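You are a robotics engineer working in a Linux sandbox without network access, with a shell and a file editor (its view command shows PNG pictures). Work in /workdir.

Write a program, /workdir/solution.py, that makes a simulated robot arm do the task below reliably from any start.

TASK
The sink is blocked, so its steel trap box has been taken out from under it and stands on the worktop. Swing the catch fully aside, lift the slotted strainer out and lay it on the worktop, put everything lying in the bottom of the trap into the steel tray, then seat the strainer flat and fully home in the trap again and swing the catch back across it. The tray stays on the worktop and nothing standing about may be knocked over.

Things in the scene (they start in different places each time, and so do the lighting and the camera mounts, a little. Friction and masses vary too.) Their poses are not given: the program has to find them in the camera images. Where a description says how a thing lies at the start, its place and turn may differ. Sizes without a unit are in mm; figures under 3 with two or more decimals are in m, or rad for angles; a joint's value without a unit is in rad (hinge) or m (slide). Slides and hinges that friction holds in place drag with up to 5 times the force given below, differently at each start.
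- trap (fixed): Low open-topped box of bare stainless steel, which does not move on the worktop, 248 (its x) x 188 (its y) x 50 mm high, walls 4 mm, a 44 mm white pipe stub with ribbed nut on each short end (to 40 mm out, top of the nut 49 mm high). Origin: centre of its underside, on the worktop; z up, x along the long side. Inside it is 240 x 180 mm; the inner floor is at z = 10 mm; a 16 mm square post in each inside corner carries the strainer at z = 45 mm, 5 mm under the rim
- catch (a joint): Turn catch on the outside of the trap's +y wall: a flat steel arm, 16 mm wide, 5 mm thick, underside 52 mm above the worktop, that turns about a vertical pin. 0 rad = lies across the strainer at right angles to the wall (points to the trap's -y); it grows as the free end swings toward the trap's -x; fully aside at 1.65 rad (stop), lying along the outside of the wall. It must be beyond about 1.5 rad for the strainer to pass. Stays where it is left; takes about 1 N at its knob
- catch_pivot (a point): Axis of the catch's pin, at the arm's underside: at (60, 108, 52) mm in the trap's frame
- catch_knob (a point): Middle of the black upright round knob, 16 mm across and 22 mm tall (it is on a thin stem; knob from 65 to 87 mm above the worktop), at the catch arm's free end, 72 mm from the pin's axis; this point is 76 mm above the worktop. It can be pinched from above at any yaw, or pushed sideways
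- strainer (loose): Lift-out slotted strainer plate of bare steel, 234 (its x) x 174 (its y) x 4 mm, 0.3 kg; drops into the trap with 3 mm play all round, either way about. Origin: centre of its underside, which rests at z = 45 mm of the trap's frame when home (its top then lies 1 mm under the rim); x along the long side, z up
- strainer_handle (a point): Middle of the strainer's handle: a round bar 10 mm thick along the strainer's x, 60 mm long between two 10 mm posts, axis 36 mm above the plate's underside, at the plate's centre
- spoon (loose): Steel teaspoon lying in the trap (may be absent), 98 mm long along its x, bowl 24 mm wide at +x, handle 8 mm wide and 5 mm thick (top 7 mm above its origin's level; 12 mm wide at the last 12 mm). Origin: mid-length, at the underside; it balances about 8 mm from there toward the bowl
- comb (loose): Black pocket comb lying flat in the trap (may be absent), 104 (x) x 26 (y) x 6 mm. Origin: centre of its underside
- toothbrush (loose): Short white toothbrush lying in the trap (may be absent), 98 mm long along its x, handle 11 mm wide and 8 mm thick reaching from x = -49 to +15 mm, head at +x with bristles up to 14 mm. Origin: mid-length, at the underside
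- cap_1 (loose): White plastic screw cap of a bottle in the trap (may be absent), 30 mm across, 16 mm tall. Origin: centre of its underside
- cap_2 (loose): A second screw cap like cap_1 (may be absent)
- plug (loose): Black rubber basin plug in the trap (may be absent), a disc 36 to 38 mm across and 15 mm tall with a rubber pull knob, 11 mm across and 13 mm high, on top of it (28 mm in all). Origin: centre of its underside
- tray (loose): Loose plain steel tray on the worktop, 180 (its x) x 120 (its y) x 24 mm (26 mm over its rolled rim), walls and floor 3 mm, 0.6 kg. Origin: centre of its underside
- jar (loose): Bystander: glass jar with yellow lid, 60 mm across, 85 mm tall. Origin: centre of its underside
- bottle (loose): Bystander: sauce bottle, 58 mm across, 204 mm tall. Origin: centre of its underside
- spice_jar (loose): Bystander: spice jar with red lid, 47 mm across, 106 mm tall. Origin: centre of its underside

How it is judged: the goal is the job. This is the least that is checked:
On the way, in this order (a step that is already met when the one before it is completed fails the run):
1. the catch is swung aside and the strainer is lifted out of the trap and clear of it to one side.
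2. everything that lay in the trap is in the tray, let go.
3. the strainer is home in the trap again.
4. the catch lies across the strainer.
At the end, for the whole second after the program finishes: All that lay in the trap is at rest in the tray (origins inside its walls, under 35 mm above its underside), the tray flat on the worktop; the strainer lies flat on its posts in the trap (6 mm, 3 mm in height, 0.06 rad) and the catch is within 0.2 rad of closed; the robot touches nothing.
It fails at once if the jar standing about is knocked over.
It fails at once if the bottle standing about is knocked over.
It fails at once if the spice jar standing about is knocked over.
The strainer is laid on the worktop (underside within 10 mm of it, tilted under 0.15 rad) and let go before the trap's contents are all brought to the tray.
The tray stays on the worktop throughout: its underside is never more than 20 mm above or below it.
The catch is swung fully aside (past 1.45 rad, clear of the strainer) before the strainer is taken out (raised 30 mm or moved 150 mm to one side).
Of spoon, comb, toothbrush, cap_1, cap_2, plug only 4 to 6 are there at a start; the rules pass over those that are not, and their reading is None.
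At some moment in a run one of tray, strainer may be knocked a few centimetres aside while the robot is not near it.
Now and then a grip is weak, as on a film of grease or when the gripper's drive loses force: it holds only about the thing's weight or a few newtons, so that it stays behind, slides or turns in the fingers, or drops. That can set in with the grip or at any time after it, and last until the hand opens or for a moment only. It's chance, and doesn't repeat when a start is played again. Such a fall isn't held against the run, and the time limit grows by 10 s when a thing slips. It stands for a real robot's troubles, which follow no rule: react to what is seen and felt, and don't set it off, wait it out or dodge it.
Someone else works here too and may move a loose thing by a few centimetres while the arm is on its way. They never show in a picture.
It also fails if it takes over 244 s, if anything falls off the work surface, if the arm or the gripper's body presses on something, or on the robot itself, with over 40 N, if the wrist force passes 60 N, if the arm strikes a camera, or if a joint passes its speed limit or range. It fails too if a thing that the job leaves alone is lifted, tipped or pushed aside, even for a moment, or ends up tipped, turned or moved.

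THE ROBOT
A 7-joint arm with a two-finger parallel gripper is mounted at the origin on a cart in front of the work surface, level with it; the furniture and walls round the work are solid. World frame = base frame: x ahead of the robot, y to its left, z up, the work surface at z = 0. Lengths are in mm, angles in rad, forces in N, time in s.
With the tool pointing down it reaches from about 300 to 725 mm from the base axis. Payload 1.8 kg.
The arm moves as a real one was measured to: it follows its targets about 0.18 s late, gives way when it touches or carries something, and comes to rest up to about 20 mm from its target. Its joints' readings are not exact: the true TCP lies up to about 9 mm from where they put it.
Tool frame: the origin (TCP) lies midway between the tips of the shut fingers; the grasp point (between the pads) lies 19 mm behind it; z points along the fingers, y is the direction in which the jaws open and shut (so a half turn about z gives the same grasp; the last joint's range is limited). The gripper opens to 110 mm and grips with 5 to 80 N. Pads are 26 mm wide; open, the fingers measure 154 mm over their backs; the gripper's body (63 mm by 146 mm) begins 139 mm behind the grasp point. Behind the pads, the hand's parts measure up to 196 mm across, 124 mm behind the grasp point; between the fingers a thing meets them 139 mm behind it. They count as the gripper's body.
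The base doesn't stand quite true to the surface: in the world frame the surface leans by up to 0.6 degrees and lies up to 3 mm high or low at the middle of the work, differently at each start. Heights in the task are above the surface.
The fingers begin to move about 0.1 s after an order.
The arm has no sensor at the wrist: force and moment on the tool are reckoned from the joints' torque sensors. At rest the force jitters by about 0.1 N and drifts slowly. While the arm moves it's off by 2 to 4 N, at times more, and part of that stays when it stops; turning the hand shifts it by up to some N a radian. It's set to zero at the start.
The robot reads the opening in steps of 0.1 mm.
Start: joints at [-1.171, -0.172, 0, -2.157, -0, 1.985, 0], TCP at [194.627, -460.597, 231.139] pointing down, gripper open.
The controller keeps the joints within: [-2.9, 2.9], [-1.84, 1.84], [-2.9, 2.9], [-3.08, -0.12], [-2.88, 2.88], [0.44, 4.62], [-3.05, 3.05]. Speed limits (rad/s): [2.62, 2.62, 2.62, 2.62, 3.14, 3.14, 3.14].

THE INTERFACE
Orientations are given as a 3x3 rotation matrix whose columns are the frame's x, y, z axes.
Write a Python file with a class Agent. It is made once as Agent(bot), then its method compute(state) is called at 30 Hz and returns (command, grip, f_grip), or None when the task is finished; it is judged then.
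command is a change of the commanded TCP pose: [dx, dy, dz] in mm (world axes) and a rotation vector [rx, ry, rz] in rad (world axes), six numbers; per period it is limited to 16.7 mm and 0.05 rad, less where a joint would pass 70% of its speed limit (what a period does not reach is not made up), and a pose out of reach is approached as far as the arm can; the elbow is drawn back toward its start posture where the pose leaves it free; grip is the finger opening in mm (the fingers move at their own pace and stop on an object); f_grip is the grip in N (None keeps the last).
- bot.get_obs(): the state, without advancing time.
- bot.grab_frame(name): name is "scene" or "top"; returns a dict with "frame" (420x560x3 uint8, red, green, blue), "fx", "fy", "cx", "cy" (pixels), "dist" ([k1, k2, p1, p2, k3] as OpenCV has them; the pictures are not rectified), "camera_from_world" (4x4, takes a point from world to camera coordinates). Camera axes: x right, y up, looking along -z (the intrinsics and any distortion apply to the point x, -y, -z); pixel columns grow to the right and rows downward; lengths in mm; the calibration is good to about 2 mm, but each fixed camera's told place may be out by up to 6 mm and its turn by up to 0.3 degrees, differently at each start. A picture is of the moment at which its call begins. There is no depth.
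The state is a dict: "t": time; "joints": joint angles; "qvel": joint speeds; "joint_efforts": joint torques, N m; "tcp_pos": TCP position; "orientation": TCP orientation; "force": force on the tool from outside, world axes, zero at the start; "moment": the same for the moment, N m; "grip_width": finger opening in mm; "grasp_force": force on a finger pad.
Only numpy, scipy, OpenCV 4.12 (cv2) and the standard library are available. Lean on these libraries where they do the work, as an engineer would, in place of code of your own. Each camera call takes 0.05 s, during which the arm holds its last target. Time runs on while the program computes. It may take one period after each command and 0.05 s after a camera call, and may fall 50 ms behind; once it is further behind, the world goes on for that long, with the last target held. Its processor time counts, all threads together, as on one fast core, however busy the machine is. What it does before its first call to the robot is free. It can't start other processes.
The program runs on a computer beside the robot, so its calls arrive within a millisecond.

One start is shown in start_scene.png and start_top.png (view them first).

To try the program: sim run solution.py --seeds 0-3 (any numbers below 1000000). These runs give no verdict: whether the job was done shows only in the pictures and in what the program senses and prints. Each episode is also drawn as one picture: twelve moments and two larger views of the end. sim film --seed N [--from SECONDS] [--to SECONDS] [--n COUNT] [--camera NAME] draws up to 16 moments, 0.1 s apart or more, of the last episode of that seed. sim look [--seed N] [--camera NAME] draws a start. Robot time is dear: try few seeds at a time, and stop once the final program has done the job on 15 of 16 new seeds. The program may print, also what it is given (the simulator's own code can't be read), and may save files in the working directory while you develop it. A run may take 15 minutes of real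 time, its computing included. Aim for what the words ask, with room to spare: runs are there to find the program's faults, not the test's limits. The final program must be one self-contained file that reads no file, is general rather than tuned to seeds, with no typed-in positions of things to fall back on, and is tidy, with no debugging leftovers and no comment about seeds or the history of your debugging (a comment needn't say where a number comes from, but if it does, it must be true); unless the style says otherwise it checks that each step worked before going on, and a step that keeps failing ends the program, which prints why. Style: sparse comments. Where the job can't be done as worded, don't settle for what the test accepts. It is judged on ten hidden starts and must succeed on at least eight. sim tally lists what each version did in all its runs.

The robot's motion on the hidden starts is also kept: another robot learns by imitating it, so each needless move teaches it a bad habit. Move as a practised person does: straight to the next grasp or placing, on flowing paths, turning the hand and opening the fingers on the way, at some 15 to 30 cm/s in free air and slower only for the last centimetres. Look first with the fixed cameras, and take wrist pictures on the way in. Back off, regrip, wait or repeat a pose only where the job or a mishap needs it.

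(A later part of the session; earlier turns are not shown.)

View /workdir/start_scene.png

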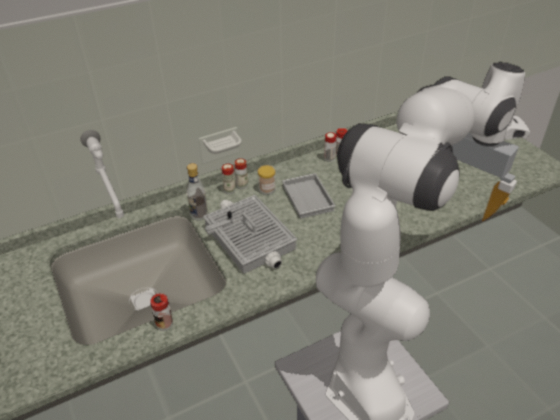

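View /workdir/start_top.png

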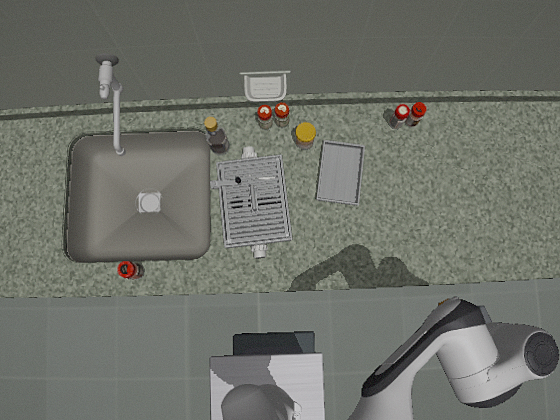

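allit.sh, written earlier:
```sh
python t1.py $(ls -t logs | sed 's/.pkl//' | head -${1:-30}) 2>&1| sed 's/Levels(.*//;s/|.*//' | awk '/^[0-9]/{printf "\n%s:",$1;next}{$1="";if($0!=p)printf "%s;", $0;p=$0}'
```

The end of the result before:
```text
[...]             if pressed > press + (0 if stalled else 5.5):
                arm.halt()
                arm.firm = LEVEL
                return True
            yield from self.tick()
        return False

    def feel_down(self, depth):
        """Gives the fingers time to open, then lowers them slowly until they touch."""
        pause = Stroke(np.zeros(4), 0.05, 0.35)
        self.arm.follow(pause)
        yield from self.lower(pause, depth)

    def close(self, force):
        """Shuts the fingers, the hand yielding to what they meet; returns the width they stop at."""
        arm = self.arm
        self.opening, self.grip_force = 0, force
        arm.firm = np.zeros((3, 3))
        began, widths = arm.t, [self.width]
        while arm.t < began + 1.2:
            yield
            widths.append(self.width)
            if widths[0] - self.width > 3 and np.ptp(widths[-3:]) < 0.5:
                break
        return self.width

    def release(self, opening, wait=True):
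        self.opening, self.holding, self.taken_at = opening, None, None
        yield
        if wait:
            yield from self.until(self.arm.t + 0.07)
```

```bash
cd /workdir && cat ends.py t8.py show.py replay.py t1.py; python3 ends.py pics/film_64_37.png pics/film_64_38.png pics/film_64_39.png pics/film_64_40.png; python3 t8.py 193741
```

View /tmp/a.png

```text
import sys,cv2,numpy as np
ims=[cv2.imread(f) for f in sys.argv[1:]]
ims=[np.hstack([cv2.resize(i[765:1035,130:560],None,fx=1.3,fy=1.3,interpolation=cv2.INTER_CUBIC),cv2.resize(i[790:1000,760:1060],(400,351),interpolation=cv2.INTER_CUBIC)]) for i in ims]
while len(ims)%2: ims.append(ims[0]*0)
cv2.imwrite('/tmp/a.png',np.vstack([np.hstack(ims[i:i+2]) for i in range(0,len(ims),2)]))
from replay import *
np.set_printoptions(precision=2)
for key in sys.argv[1:]:
    L,P,sc=load(key); print(key)
    S=[l for l in L if 'seat_strainer' in l['where']]
    for l in S[-22::2]:
        p=(l['tcp_pos']-l['offset'][:3]); r=(l['ref'][:3]-l['offset'][:3])
        print('%.2f'%l['t'],to_local(sc.trap,p[:2]).round(1),'%.1f %.1f'%(p[2],r[2]),'F',l['force'].round(1),'M',l['moment'],(l['orientation'][:2,2]*1000).round(),l['where'][-14:])
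import pickle,sys,numpy as np
np.set_printoptions(precision=1,suppress=True,linewidth=220,floatmode='fixed',sign=' ')
L,P=pickle.load(open('logs/%s.pkl'%sys.argv[1],'rb'));a,b,k=map(float,sys.argv[2:5])
f=lambda v:' '.join('%6.1f'%x for x in v)
for l in [l for l in L if a<=l['t']<=b][::int(k)]:
    R=l['orientation'];ye=(np.arctan2(R[1,0],R[0,0])-l['ref'][3]+np.pi)%(2*np.pi)-np.pi
    print('%5.2f'%l['t'],f(l['tcp_pos']-l['offset'][:3]),'%5.2f'%l['ref'][3],'|e',f(l['tcp_pos']-l['ref'][:3]),'%3.0f %3.0f %3.0f'%(R[0,2]*1e3,R[1,2]*1e3,ye*1e3),'|F',f(l['force']),'|w %.0f %.1f %.1f'%(l['op'],l['grip_width'],l['grasp_force']),l['where'][-28:])
import glob,pickle,sys,time
exec(''.join(open(f).read() for f in sorted(glob.glob('parts/[abc]*.py'))))
np.set_printoptions(precision=1,suppress=True,linewidth=200)
def load(key):
    L,P=pickle.load(open('logs/%s.pkl'%key,'rb'))
    sc=Scene(View(P[0][1],P[0][2]),View(P[1][1],P[1][2]))
    return L,P,sc
def floor_area(self,view):
    grid, level = self.floor_grid, FLOOR + 8
    floor = self.patch(view, at_height(rectangle(self.trap, np.subtract(TRAP_INSIDE, 4)), FLOOR), level, grid)
    floor &= self.patch(view, at_height(rectangle(self.trap, np.subtract(TRAP_INSIDE, 6)), RIM), level, grid)
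    for post in to_world(self.trap, POSTS):
        floor &= ~self.patch(view, box(np.append(post, self.trap[2]), (20, 20), FLOOR, SEAT), level, grid)
    return floor, floor & self.visible(view, grid, level)
def where(L,t): return min(L,key=lambda l:abs(l['t']-t))['where']
import replay
from replay import *
replay.ALLCAP=True
rows=[]
for key in sys.argv[1:]:
    L,P,sc=load(key)
    ims=[];last=None
    print(key,sc.levels)
    for n,d,o in P[2:]:
        if n!='top' or o['t']<9: continue
        v=View(d,o); floor,area=floor_area(sc,v)
        if area.sum()<0.6*floor.sum(): continue
        w=where(L,o['t'])
        if 'seat' in w or 'catch' in w or 'lay' in w or 'lose' in w: continue
        DBG.clear()
        it=find_items(v,sc.floor_grid,area,FLOOR,sc.levels)
        _,b,wh,odd,lines,glare=[x for x in DBG if x[0]=='m'][0]
        im=v.rectify(v.image,sc.floor_grid,FLOOR+8)[...,::-1].astype(np.uint8).copy()
        for x,y,r,_ in cylinders_of(it): cv2.circle(im,np.round(sc.floor_grid.cells([x,y])).astype(int).tolist(),1,(0,0,255),-1)
        o2=np.dstack([lines*255,lines*glare*255,wh*255+0]).clip(0,255).astype(np.uint8)
        ims.append(np.vstack([im,o2]))
        print('  ',round(o['t'],1),' '.join(i.kind[:3]+('' if i.whole else '%d/%d'%(i.length,i.width)) for i in it),'|',' '.join(x[0]+','.join('%.2f'%y for y in x[1:]) for x in DBG if x[0] in ("cap","spoon")))
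    if not ims: continue
    idx=np.linspace(0,len(ims)-1,7).astype(int) if len(ims)<12 else range(7)
    rows.append(np.hstack([ims[i] for i in idx]))
cv2.imwrite('/tmp/a.png',cv2.resize(np.vstack(rows),None,fx=1.5,fy=1.5))
193741
76.57 [-0.5 -5.7] 53.5 45.3 F [-5.8 -8.   6.5] M [-1.12  2.41  0.43] [-8. -2.] _for_seat/tick
76.63 [-0.5 -5.7] 53.5 45.3 F [-6.3 -8.4  6.7] M [-1.34  2.51  0.41] [-9. -2.] _for_seat/tick
76.70 [-0.5 -5.7] 53.5 45.3 F [-6.5 -9.3  5.5] M [-1.47  2.59  0.42] [-9. -2.] _for_seat/tick
76.77 [-0.6 -5.4] 53.5 45.3 F [-5.7 -9.1  4.2] M [-1.35  2.25  0.38] [-9. -3.] _for_seat/tick
76.83 [-0.6 -4.3] 53.5 45.3 F [-5.  -7.8  4.2] M [-1.27  1.97  0.3 ] [-9. -3.] _for_seat/tick
76.90 [-0.6 -2.4] 53.4 45.3 F [-5.6 -8.5  5.1] M [-1.39  1.97  0.16] [-9. -2.] _for_seat/tick
76.97 [-0.5 -0.4] 53.4 45.3 F [-4.5 -8.   4.6] M [-1.28  1.79  0.24] [-7. -1.] _for_seat/tick
77.03 [-0.5  1.3] 53.3 45.3 F [-2.9 -8.5  3.9] M [-1.18  1.53  0.38] [-5. -1.] _for_seat/tick
77.10 [0.3 2.9] 52.9 45.3 F [-3.9 -7.5  0.9] M [-0.96  1.9   0.22] [0. 1.] _for_seat/tick
77.17 [-0.4  5.5] 50.8 50.8 F [-3.4 -6.2 12.6] M [-0.79  1.24  0.27] [1. 2.] rainer/release
77.23 [-0.2  6.1] 51.2 50.8 F [ 0.3 -5.9 -1.6] M [-0.55  0.43  0.29] [3. 1.] ase/until/tick
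```

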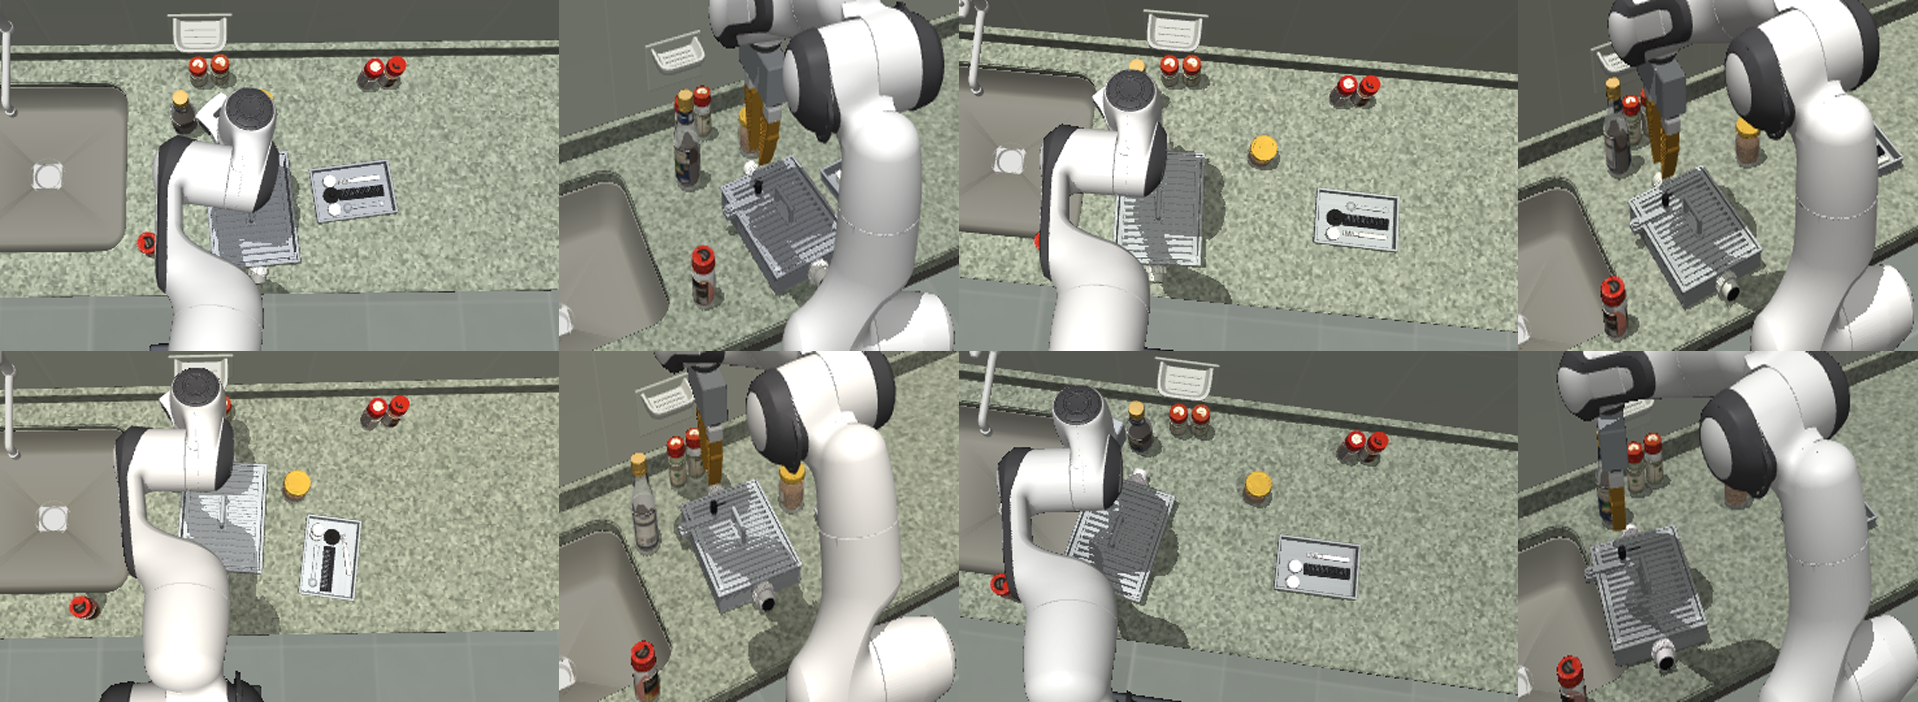

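```bash
cd /workdir && cat > t17.py <<'E'
from replay import *
np.set_printoptions(precision=1)
for key in sys.argv[1:]:
    L,P,sc=load(key); print(key, sc.trap)
    last=None
    for l in L:
        w=l['where']
        k=w.replace('/tick','').replace('/until','')
        if k!=last and ('strainer' in w or 'catch' in w):
            p=(l['tcp_pos']-l['offset'][:3]); r=(l['ref'][:3]-l['offset'][:3])
            print('%.2f'%l['t'],to_local(sc.trap,p[:2]).round(1),to_local(sc.trap,r[:2]).round(1),'%.1f %.1f'%(p[2],r[2]),'F',l['force'].round(1),l['offset'][:3],'w%.1f'%l['grip_width'],k[-50:])
        last=k
E
python3 t17.py 193741
```

```text
193741 [ 517.6 -132.3    0.1]
0.20 [-349.9 -298.4] [-349.8 -298.5] 229.5 229.5 F [ 0.  -0.   0.1] [0. 0. 0.] w110.5 persist/open_catch/swing_catch
2.82 [49.  41.1] [51.4 41.3] 150.8 151.7 F [ 8.9 -3.3 -0.2] [ -1.1 -11.4   0.5] w44.0 persist/open_catch/swing_catch/lower
3.48 [56.5 37.6] [56.8 36.1] 67.0 64.9 F [ 8.4 -4.2 -1.4] [ -1.1 -11.4   0.5] w44.0 persist/open_catch/swing_catch/close
3.78 [57.6 36.2] [56.8 36.1] 63.7 64.0 F [ 8.3 -4.6 -0.1] [ -1.1 -11.4   0.5] w13.8 persist/open_catch/swing_catch
5.75 [-13.9 113.5] [-11.5 116.6] 63.1 64.0 F [ 3.6 -7.6 -1.9] [ -1.1 -11.4   0.5] w13.8 persist/open_catch/swing_catch/release
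5.88 [-13.9 114.1] [-11.5 116.6] 63.2 64.0 F [ 1.9 -4.7 -0.1] [ -1.1 -11.4   0.5] w18.6 persist/take_strainer_out/grip_strainer
7.03 [-5.   1.4] [-2.9 -0. ] 81.5 80.8 F [ 1.6 -5.2 -0.3] [  1.8 -11.1   0.1] w46.0 persist/take_strainer_out/grip_strainer/lower
7.63 [ 2.5 -2.6] [ 2.6 -1.8] 49.0 49.0 F [-1.1 -3.7  7.4] [-1.  -9.6  3. ] w46.0 persist/take_strainer_out/grip_strainer
8.02 [ 2.5 -1.9] [ 0.7 -0.5] 50.4 50.0 F [ 2.7 -4.  -0.1] [-1.  -9.6  3. ] w46.0 persist/take_strainer_out/grip_strainer/close
8.35 [1.8 2. ] [-0. -0.] 50.2 50.5 F [ 1.8 -4.4  0. ] [-1.  -9.6  3. ] w6.1 persist/take_strainer_out/lay_strainer
10.27 [ -72.2 -339.3] [ -73.  -339.2] 104.8 105.0 F [ 2.5 -3.  -2. ] [-1.  -9.6  3. ] w6.1 persist/take_strainer_out/lay_strainer/lower
11.17 [ -96.8 -447.1] [ -96.8 -447.1] 11.2 11.2 F [-1.6 -1.1 12.6] [-1.  -9.6  3. ] w6.1 persist/take_strainer_out/lay_strainer/release
38.95 [  19.7 -265.4] [  20.2 -263.9] 8.1 6.8 F [ 8.5 -2.6 -0.6] [-1.  -9.6  3. ] w23.5 persist/put_strainer_back/grip_strainer
39.38 [  19.1 -265. ] [  19.5 -265. ] 33.6 36.0 F [ 9.6 -2.5 -1.1] [-1.  -9.6  3. ] w35.5 st/put_strainer_back/grip_strainer/moves_meanwhile
40.68 [ -73. -409.] [ -73.4 -408. ] 60.1 60.0 F [ 3.5 -4.6 -0.1] [-1.  -9.6  3. ] w46.0 persist/put_strainer_back/grip_strainer/lower
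41.45 [ -98.2 -446.2] [ -98.5 -446.7] 10.2 10.2 F [ 0.5 -3.1  8.5] [-1.  -9.6  3. ] w46.0 persist/put_strainer_back/grip_strainer
41.77 [ -97.7 -446.7] [ -98.5 -446.7] 11.3 10.9 F [ 1.7 -3.8 -1.2] [-1.  -9.6  3. ] w46.0 persist/put_strainer_back/grip_strainer/close
42.10 [ -99.1 -447.3] [ -98.5 -446.7] 10.7 11.7 F [ 0.4 -5.3 -0.1] [-1.  -9.6  3. ] w6.1 persist/put_strainer_back/seat_strainer/lower
45.13 [-0.3 -1. ] [-0.4 -0. ] 52.2 52.2 F [-0.6 -4.3  5.6] [-1.  -9.6  3. ] w6.1 sist/put_strainer_back/seat_strainer/feel_for_seat
48.90 [-4.2 -1.1] [-4.2 -1.1] 52.3 52.3 F [  0.8 -11.6   1.7] [-1.  -9.6  3. ] w6.2 persist/put_strainer_back/seat_strainer/release
49.03 [-4.2 -1.7] [-4.2 -1.1] 52.5 52.3 F [ 1.6 -5.5 -0.8] [-1.  -9.6  3. ] w11.0 _back/seat_strainer/feel_for_plate/feel_down/lower
49.63 [-2.8 -3.6] [-4.2 -1.1] 53.1 53.1 F [ 2.2 -5.   3.1] [-1.  -9.6  3. ] w46.0 persist/put_strainer_back/lose_strainer/release
49.77 [-2.6 -3.6] [-4.2 -1.1] 53.3 53.1 F [ 2.2 -4.4  2.1] [-1.  -9.6  3. ] w46.0 ersist/put_strainer_back/lose_strainer/stand_aside
51.88 [-218.9 -282.6] [-218.8 -282.6] 124.1 125.0 F [ 2.8 -6.  -1.1] [-1.  -9.6  3. ] w46.0 persist/put_strainer_back/grip_strainer
52.40 [-198.4 -255.7] [-200.6 -257.6] 124.5 125.0 F [ 1.3 -6.4 -0.3] [-1.  -9.6  3. ] w46.0 st/put_strainer_back/grip_strainer/moves_meanwhile
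52.95 [-112.  -133.9] [-111.9 -135.1] 125.7 125.0 F [ 0.9 -5.9 -0.1] [-1.  -9.6  3. ] w46.0 persist/put_strainer_back/grip_strainer/lower
53.72 [-9.9  8.4] [-8.1  8.2] 51.5 51.5 F [-0.7 -4.2 13.5] [-1.  -9.6  3. ] w46.0 persist/put_strainer_back/lose_strainer/release
53.85 [-7.1  6.1] [-8.1  8.2] 51.9 51.5 F [ 2.4 -4.7  2.9] [-1.  -9.6  3. ] w46.0 ersist/put_strainer_back/lose_strainer/stand_aside
56.00 [-214.1 -279.1] [-213.4 -279.5] 123.6 125.0 F [ 1.5 -4.1 -0.1] [-1.  -9.6  3. ] w46.0 /put_strainer_back/take_strainer_out/grip_strainer
56.47 [-199.3 -260.5] [-201.5 -262. ] 124.5 125.0 F [ 2.1 -5.5 -1.4] [-1.  -9.6  3. ] w46.0 trainer_back/take_strainer_out/grip_strainer/lower
58.67 [-9.6 19.7] [-10.1  19.3] 51.6 51.6 F [ 0.1 -4.1  8. ] [-1.  -9.6  3. ] w56.0 /put_strainer_back/take_strainer_out/grip_strainer
58.98 [-9.4 19.5] [-10.1  19.3] 52.4 52.4 F [ 3.3 -4.1  1. ] [-1.  -9.6  3. ] w56.0 trainer_back/take_strainer_out/grip_strainer/close
59.35 [-8.9  6.3] [-10.1  19.3] 55.4 53.1 F [  1.9 -10.5  -0.1] [-1.  -9.6  3. ] w6.3 t/put_strainer_back/take_strainer_out/lay_strainer
61.73 [ -83.8 -376.7] [ -85.6 -379.7] 149.8 150.0 F [ 0.7 -2.5 -2.6] [-1.  -9.6  3. ] w6.1 strainer_back/take_strainer_out/lay_strainer/lower
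64.70 [ -98.2 -448.8] [ -98.2 -448.8] 10.9 10.9 F [-0.9 -1.9 11. ] [-1.  -9.6  3. ] w7.6 rainer_back/take_strainer_out/lay_strainer/release
64.73 [ -98.2 -448.8] [ -98.2 -448.8] 10.7 10.9 F [-1.4 -1.8 12.4] [-1.  -9.6  3. ] w7.6 er_out/lay_strainer/feel_for_plate/feel_down/lower
65.33 [ -96.5 -447.8] [ -98.2 -448.8] 10.3 10.3 F [ 1.2 -3.2  5.8] [-1.  -9.6  3. ] w46.0 persist/put_strainer_back/search/stand_aside
67.78 [ -7.5 -33.7] [ -6.  -32.1] 124.6 125.0 F [ 1.7 -4.1 -0.2] [-1.  -9.6  3. ] w46.0 persist/put_strainer_back/grip_strainer
68.30 [-12.7 -64.4] [-12.3 -62.9] 125.6 125.0 F [ 2.5 -2.  -0.7] [-1.  -9.6  3. ] w46.0 st/put_strainer_back/grip_strainer/moves_meanwhile
69.12 [ -56.8 -285.2] [ -57.7 -284.2] 124.7 125.0 F [ 0.4 -4.3  0. ] [-1.  -9.6  3. ] w46.0 persist/put_strainer_back/grip_strainer/lower
70.35 [ -93.5 -454.4] [ -92.4 -453.8] 10.8 10.8 F [-0.2 -3.6  3.4] [-1.  -9.6  3. ] w46.0 persist/put_strainer_back/grip_strainer
70.67 [ -91.6 -454.6] [ -92.4 -453.8] 12.0 11.6 F [ 0.9 -4.3 -1.2] [-1.  -9.6  3. ] w46.0 persist/put_strainer_back/grip_strainer/close
71.00 [ -91.2 -454.2] [ -92.4 -453.8] 12.1 12.3 F [ 1.2 -4.4 -1.8] [-1.  -9.6  3. ] w6.1 persist/put_strainer_back/seat_strainer/lower
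74.03 [-0.7 -0.9] [ 1.2 -0. ] 53.3 53.3 F [-1.2 -5.3  4.6] [-1.  -9.6  3. ] w6.1 sist/put_strainer_back/seat_strainer/feel_for_seat
77.17 [-0.4  5.5] [-0.4  5.5] 50.8 50.8 F [-3.4 -6.2 12.6] [-1.  -9.6  3. ] w6.1 persist/put_strainer_back/seat_strainer/release
77.30 [-0.3  6.1] [-0.4  5.5] 51.2 50.8 F [ 2.  -4.7 -0.9] [-1.  -9.6  3. ] w11.0 persist/close_catch/swing_catch/lower
78.57 [-14.3 113. ] [-11.8 113.3] 68.0 65.8 F [ 1.4 -4.2 -1.6] [-1.  -9.6  3. ] w44.0 persist/close_catch/swing_catch/close
78.87 [-13.4 112.1] [-11.8 113.3] 62.6 64.0 F [-1.2 -6.5  1.9] [-1.  -9.6  3. ] w13.8 persist/close_catch/swing_catch
80.87 [61.3 34.7] [63.6 36.1] 63.9 64.0 F [ 3.6 -3.5 -1.2] [-1.  -9.6  3. ] w13.8 persist/close_catch/swing_catch/release
81.00 [61.4 34.6] [63.6 36.1] 63.9 64.0 F [ 6.6 -5.1 -1.3] [-1.  -9.6  3. ] w18.6 persist/close_catch/find_catch/rise
```

```bash
cd /workdir && cat > t18.py <<'E'
from replay import *
import os
np.set_printoptions(precision=1)
for f in sorted(glob.glob('logs/*.pkl'),key=os.path.getmtime)[-32:]:
    key=f[5:-4]
    try: L,P,sc=load(key)
    except Exception as e: continue
    loc=lambda l:to_local(sc.trap,(l['tcp_pos']-l['offset'][:3])[:2])
    ref=lambda l:to_local(sc.trap,(l['ref'][:3]-l['offset'][:3])[:2])
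    i=[k for k,l in enumerate(L) if 'take_strainer_out/grip_strainer/close' in l['where']]
    if not i: continue
    a=i[0]; b=a
    while b+1 in i: b+=1
    s=[k for k,l in enumerate(L) if 'seat_strainer' in l['where']]
    F=lambda l: l['force'][:2]@turn(sc.trap[2])
    out='%s off %s grip %s->%s ref %s dF %s'%(key,L[b]['offset'][:3],loc(L[a]),loc(L[b+1]),ref(L[b+1]),F(L[b+1])-F(L[a]))
    if s:
        e=s[0]
        while e+1 in s and 'lower' in L[e+1]['where']: e+=1
        g=e
        while g+1 in s and 'feel_for_seat' in L[g+1]['where']: g+=1
        z=lambda l:(l['tcp_pos']-l['offset'][:3])[2]
        out+=' | seat %s dz %.1f'%(loc(L[e+1]),z(L[e+1])-z(L[b+1]))
        if g>e: out+=' spiral %.1fs %s dz %.1f'%(L[g]['t']-L[e]['t'],loc(L[g+1]),z(L[g+1])-z(L[b+1]))
    print(out)
E
python3 t18.py; python3 show.py 193741 45 49 3
```

```text
191857 off [-0.2 -4.   6. ] grip [2.2 0.2]->[1.7 1. ] ref [-0. -0.] dF [ 0.2 -0.4] | seat [  28.5 -423.6] dz -47.7
195166 off [8.4 2.5 4.6] grip [ 2.5 -1. ]->[ 1.7 -0.8] ref [0. 0.] dF [-0.2  0.4] | seat [ -96.7 -529.5] dz -41.5
190734 off [ 8.6 -8.8  3.7] grip [ 2.6 -0.2]->[1.8 0. ] ref [0. 0.] dF [ 1.3 -1.1] | seat [ 106.4 -259.1] dz -44.9
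192640 off [11.5 -1.8  3.3] grip [2.6 0.6]->[2.3 0.6] ref [-0.  0.] dF [ 0.6 -0.1]
191548 off [13.1 -3.1  1.1] grip [0.2 0.8]->[0.3 0.5] ref [0. 0.] dF [-0.1 -0.2] | seat [   9.6 -472.4] dz -42.4
197806 off [ 4.7 -1.5  1.6] grip [2.1 1.2]->[2.  1.4] ref [ 0. -0.] dF [ 0.3 -0.1] | seat [ -62.6 -237.8] dz -44.4
189518 off [ 5.2 -3.8  3.5] grip [ 2.9 -0.2]->[1.9 0.1] ref [0. 0.] dF [0.3 2.1]
190789 off [ 7.7 -4.9  4.5] grip [ 2.2 -1.1]->[ 1.5 -0.2] ref [0. 0.] dF [-0.1  0.9] | seat [ -66.8 -438.6] dz -42.7
198313 off [ 6.6 -0.7  6.4] grip [ 2.7 -0.4]->[ 1.4 -0.4] ref [-0. -0.] dF [-0.3 -1.7] | seat [ -49.5 -553.4] dz -45.9
195273 off [ 1.2 -1.3  5.4] grip [ 2.8 -0.8]->[ 1.7 -0.7] ref [-0. -0.] dF [ 0.8 -0.9] | seat [   1.3 -472.8] dz -48.3
189697 off [  7.8 -15.    4.5] grip [ 2.6 -1. ]->[2.  0.1] ref [ 0. -0.] dF [-0.1 -0.2] | seat [-124.3 -588.6] dz -40.8
192665 off [ 1.  -4.4  0.5] grip [1.4 0.8]->[1.4 0.2] ref [0. 0.] dF [-0.1 -0.5] | seat [ 145.  -540.3] dz -40.6
195658 off [15.6 -2.4  0.7] grip [0.1 0.6]->[ 0.1 -0.2] ref [0. 0.] dF [ 0.7 -0.4] | seat [ -20.4 -231.9] dz -44.0
194932 off [11.6 -5.4  3.8] grip [ 2.8 -0. ]->[ 2. -0.] ref [-0.  0.] dF [ 0.7 -0.1]
188634 off [ 7.6 -9.9  6.6] grip [2.5 0.1]->[0.6 0.6] ref [-0. -0.] dF [ 0.7 -0.1] | seat [2.2 0. ] dz -1.3
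192418 off [11.4  1.6  0.8] grip [0.7 0.8]->[0.5 0.5] ref [-0. -0.] dF [ 1.3 -0.6] | seat [ 0.6 -0.4] dz 0.4
190071 off [-3.3 -6.   5.8] grip [ 2.6 -0.4]->[1.2 0.9] ref [-0. -0.] dF [-0.8 -1.1] | seat [ 5.2 -4.4] dz 1.2
190605 off [  0.8 -12.3   4.6] grip [3.1 0.1]->[2.1 0. ] ref [0. 0.] dF [-0.8  0.5] | seat [ 4.6 -0.8] dz 25.4 spiral 3.8s [4.2 2.8] dz 25.3
192749 off [ 4.9 -7.5  4.1] grip [ 2.7 -1.6]->[1.5 0.3] ref [0. 0.] dF [1.2 0.2] | seat [ 1.1 -0. ] dz -0.7
191631 off [7.9 1.1 0.6] grip [ 0.8 -0.7]->[0.6 0.1] ref [0. 0.] dF [ 0.7 -0. ] | seat [ 0.8 -0.6] dz -0.3
195037 off [ 6.2 -2.   6. ] grip [ 2.2 -0.9]->[ 1.4 -0.1] ref [-0.  0.] dF [-0.2 -0.2] | seat [1.2 0.3] dz 0.7 spiral 1.5s [-3.2  0.1] dz -0.0
199849 off [ 9.1 -2.8  2.2] grip [2.  0.6]->[1.9 0.4] ref [-0. -0.] dF [-0.3  0. ] | seat [1.4 0.2] dz 0.1
195696 off [-1.1 -6.6  2.7] grip [ 2.8 -1.4]->[ 1.7 -0.3] ref [0. 0.] dF [-0.  -0.4] | seat [0.9 0.1] dz -1.1
191627 off [ 3.9 -2.2  5.4] grip [ 2.2 -0.4]->[0.9 0.3] ref [-0. -0.] dF [ 0.6 -0.2] | seat [ 1.5 -0.3] dz -1.4
196630 off [16.5  5.7  4.5] grip [3.4 0.6]->[2.6 0.3] ref [-0. -0.] dF [-0.8  0.1] | seat [-1.1 -0.5] dz -0.5
193741 off [-1.  -9.6  3. ] grip [ 2.5 -1.9]->[1.8 2. ] ref [-0. -0.] dF [-1.  -0.3] | seat [-0.3 -1. ] dz 2.0 spiral 3.8s [-4.2 -1.1] dz 2.2
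45.00  517.1 -132.9   52.3  0.08 |e   -0.2   -0.6   -1.9  -2   4  -1 |F    0.2   -4.2    6.2 |w 0 6.1 50.0 ack/seat_strainer/lower/tick
45.10  517.4 -133.3   52.3  0.08 |e    0.2   -1.0    0.9  -1   3  -0 |F    0.8   -4.6    1.3 |w 0 6.1 50.0 ack/seat_strainer/lower/tick
45.20  517.5 -133.4   52.1  0.08 |e    0.3   -1.0   -0.0  -0   1   1 |F   -0.9   -3.9    7.1 |w 0 6.1 50.0 _strainer/feel_for_seat/tick
45.30  517.6 -133.5   52.4  0.08 |e    0.3   -1.2    0.2  -0   0   2 |F    1.7   -4.7   -1.2 |w 0 6.1 50.0 _strainer/feel_for_seat/tick
45.40  517.6 -133.5   52.1  0.08 |e    0.1   -1.4    1.6  -0  -0   2 |F   -1.5   -4.9    8.8 |w 0 6.1 50.0 _strainer/feel_for_seat/tick
45.50  517.6 -133.5   52.2  0.08 |e    0.4   -2.2    6.6  -0  -1   2 |F   -0.3   -4.1    6.0 |w 0 6.1 50.0 _strainer/feel_for_seat/tick
45.60  517.5 -133.6   52.1  0.08 |e    1.8   -1.9    8.0   1  -2   2 |F    1.1   -2.9    5.3 |w 0 6.1 50.0 _strainer/feel_for_seat/tick
45.70  517.6 -134.0   52.2  0.08 |e    2.2   -0.3    8.0   1  -2   1 |F    2.4   -3.5    2.6 |w 0 6.1 50.0 _strainer/feel_for_seat/tick
45.80  517.7 -135.0   52.3  0.08 |e    0.8    0.1    8.1   2  -3  -0 |F    0.6   -4.4    1.4 |w 0 6.1 50.0 _strainer/feel_for_seat/tick
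45.90  518.0 -135.3   52.3  0.08 |e   -1.0   -0.3    8.2   1  -3  -0 |F   -1.0   -6.0    0.6 |w 0 6.1 50.0 _strainer/feel_for_seat/tick
46.00  518.0 -135.2   52.3  0.08 |e   -2.6   -1.7    8.1   1  -4   0 |F   -1.7   -6.4    1.9 |w 0 6.1 50.0 _strainer/feel_for_seat/tick
46.10  518.0 -135.2   52.3  0.08 |e   -3.0   -3.8    8.1   1  -4   0 |F   -2.2   -6.9    2.7 |w 0 6.1 50.0 _strainer/feel_for_seat/tick
46.20  517.9 -135.1   52.3  0.08 |e   -2.4   -5.6    8.1   1  -4   1 |F   -1.1   -6.3    2.2 |w 0 6.1 50.0 _strainer/feel_for_seat/tick
46.30  517.6 -133.7   52.2  0.08 |e   -1.1   -5.6    8.1   0  -4   3 |F    1.2   -6.3    0.5 |w 0 6.1 50.0 _strainer/feel_for_seat/tick
46.40  517.3 -131.7   52.2  0.08 |e    0.6   -4.2    8.0   0  -4   6 |F    2.2   -6.6    0.8 |w 0 6.1 50.0 _strainer/feel_for_seat/tick
46.50  516.9 -131.4   52.2  0.08 |e    2.3   -3.4    8.0   3  -4   4 |F    2.9   -5.2    1.3 |w 0 6.1 50.0 _strainer/feel_for_seat/tick
46.60  515.9 -131.9   52.2  0.08 |e    3.0   -2.6    8.0   3  -3   0 |F    1.7   -5.0    1.7 |w 0 6.1 50.0 _strainer/feel_for_seat/tick
46.70  515.5 -133.0   52.2  0.08 |e    3.7   -1.9    8.0   3  -3  -2 |F    2.0   -3.4    2.1 |w 0 6.1 50.0 _strainer/feel_for_seat/tick
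46.80  515.2 -134.2   52.2  0.08 |e    3.7   -1.0    8.0   3  -3  -4 |F    1.2   -2.8    3.0 |w 0 6.1 50.0 _strainer/feel_for_seat/tick
46.90  515.0 -135.7   52.3  0.08 |e    3.0   -0.5    8.1   3  -3  -4 |F    2.7   -3.0    1.2 |w 0 6.1 50.0 _strainer/feel_for_seat/tick
47.00  515.0 -137.7   52.4  0.08 |e    1.8   -0.7    8.2   3  -4  -4 |F    1.1   -2.6    0.5 |w 0 6.1 50.0 _strainer/feel_for_seat/tick
47.10  516.2 -139.1   52.4  0.08 |e    1.3   -0.9    8.2   4  -4  -5 |F    1.6   -3.2    1.1 |w 0 6.1 50.0 _strainer/feel_for_seat/tick
47.20  517.5 -139.7   52.4  0.08 |e    0.6   -0.8    8.2   2  -4  -5 |F    0.6   -4.5    2.0 |w 0 6.1 50.0 _strainer/feel_for_seat/tick
47.30  517.5 -139.7   52.4  0.08 |e   -1.5   -0.8    8.2  -2  -3  -5 |F    0.1   -4.0    1.2 |w 0 6.1 50.0 _strainer/feel_for_seat/tick
47.40  517.8 -139.8   52.4  0.08 |e   -3.2   -1.7    8.2  -5  -2  -5 |F   -1.3   -5.3    2.6 |w 0 6.1 50.0 _strainer/feel_for_seat/tick
47.50  518.0 -139.9   52.4  0.08 |e   -4.7   -3.0    8.2  -6  -2  -4 |F   -2.8   -6.7    3.0 |w 0 6.1 50.0 _strainer/feel_for_seat/tick
47.60  518.0 -139.8   52.4  0.08 |e   -5.9   -4.6    8.2  -6  -3  -4 |F   -3.3   -7.5    3.4 |w 0 6.1 50.0 _strainer/feel_for_seat/tick
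47.70  518.1 -139.7   52.4  0.08 |e   -6.6   -6.5    8.2  -6  -3  -4 |F   -3.8   -8.8    3.5 |w 0 6.1 50.0 _strainer/feel_for_seat/tick
47.80  518.1 -139.6   52.4  0.08 |e   -6.7   -8.5    8.2  -6  -3  -3 |F   -4.2   -9.7    4.3 |w 0 6.1 50.0 _strainer/feel_for_seat/tick
47.90  518.0 -139.4   52.4  0.08 |e   -6.3  -10.3    8.2  -6  -4  -3 |F   -3.8  -10.8    4.1 |w 0 6.1 50.0 _strainer/feel_for_seat/tick
48.00  517.0 -138.3   52.4  0.08 |e   -6.3  -11.1    8.2  -7  -4  -1 |F   -2.2  -11.4    2.5 |w 0 6.1 50.0 _strainer/feel_for_seat/tick
48.10  516.2 -137.1   52.4  0.08 |e   -5.6  -11.4    8.2  -6  -4   1 |F   -1.9  -11.4    2.5 |w 0 6.1 50.1 _strainer/feel_for_seat/tick
48.20  515.9 -136.7   52.4  0.08 |e   -4.1  -12.1    8.2  -2  -6   1 |F   -0.8  -11.7    3.0 |w 0 6.1 50.1 _strainer/feel_for_seat/tick
48.30  515.3 -135.8   52.4  0.08 |e   -2.8  -11.8    8.2   2  -6   1 |F    0.3  -12.1    2.7 |w 0 6.1 50.3 _strainer/feel_for_seat/tick
48.40  514.0 -134.3   52.4  0.08 |e   -1.9  -10.4    8.2   2  -3  -1 |F    0.4  -11.5    0.4 |w 0 6.2 50.5 _strainer/feel_for_seat/tick
48.50  513.6 -133.9   52.4  0.08 |e   -0.2   -9.6    8.2   2  -2  -3 |F    1.5  -10.7    0.6 |w 0 6.2 50.5 _strainer/feel_for_seat/tick
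48.60  513.6 -133.9   52.4  0.08 |e    1.5   -8.8    8.2   2  -2  -4 |F    1.6  -10.8    1.1 |w 0 6.2 50.5 _strainer/feel_for_seat/tick
48.70  513.6 -133.8   52.3  0.08 |e    2.7   -7.9    8.2   2  -2  -3 |F    1.6  -10.6    1.3 |w 0 6.2 50.5 _strainer/feel_for_seat/tick
48.80  513.6 -133.8   52.4  0.08 |e    3.1   -7.4    8.2   2  -2  -3 |F    1.2  -11.1    1.3 |w 0 6.2 50.5 _strainer/feel_for_seat/tick
48.90  513.6 -133.8   52.3  0.08 |e    0.0    0.0    0.0   2  -2  -3 |F    0.8  -11.6    1.7 |w 46 6.2 50.5 r_back/seat_strainer/release
49.00  513.6 -134.0   52.4  0.08 |e   -0.0   -0.2    0.1   2  -3  -3 |F    1.8   -8.9    0.3 |w 46 6.2 50.5 _strainer/release/until/tick
```

```bash
cd /workdir && python3 t1.py 191627; cat allit.sh
```

View /tmp/a.png

```text
191627 Levels(black=np.float32(46.808594), steel=array([186.4, 190.5, 194.8], dtype=float32), white=array([198.8, 198.4, 202.4], dtype=float32))
   17.4 com cap cap spo too | spoon0.98,2.15 cap0.60 cap0.18
   22.1 com56/19 cap spo cap | spoon0.98,2.11 cap0.57 cap0.57
   27.4 com cap too67/15 | spoon0.55,1.06 cap0.59 cap0.17
   32.0 com cap | cap0.18 cap0.18
   36.8 com55/20 | cap0.25 cap0.25
   40.3  | cap0.06 cap0.06
   41.3  | cap0.20 cap0.20
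   41.9  | cap0.16 cap0.16
   42.4  | cap0.17 cap0.17
   43.5  | cap0.18 cap0.18
python t1.py $(ls -t logs | sed 's/.pkl//' | head -${1:-30}) 2>&1| sed 's/Levels(.*//;s/|.*//' | awk '/^[0-9]/{printf "\n%s:",$1;next}{$1="";if($0!=p)printf "%s;", $0;p=$0}'
```

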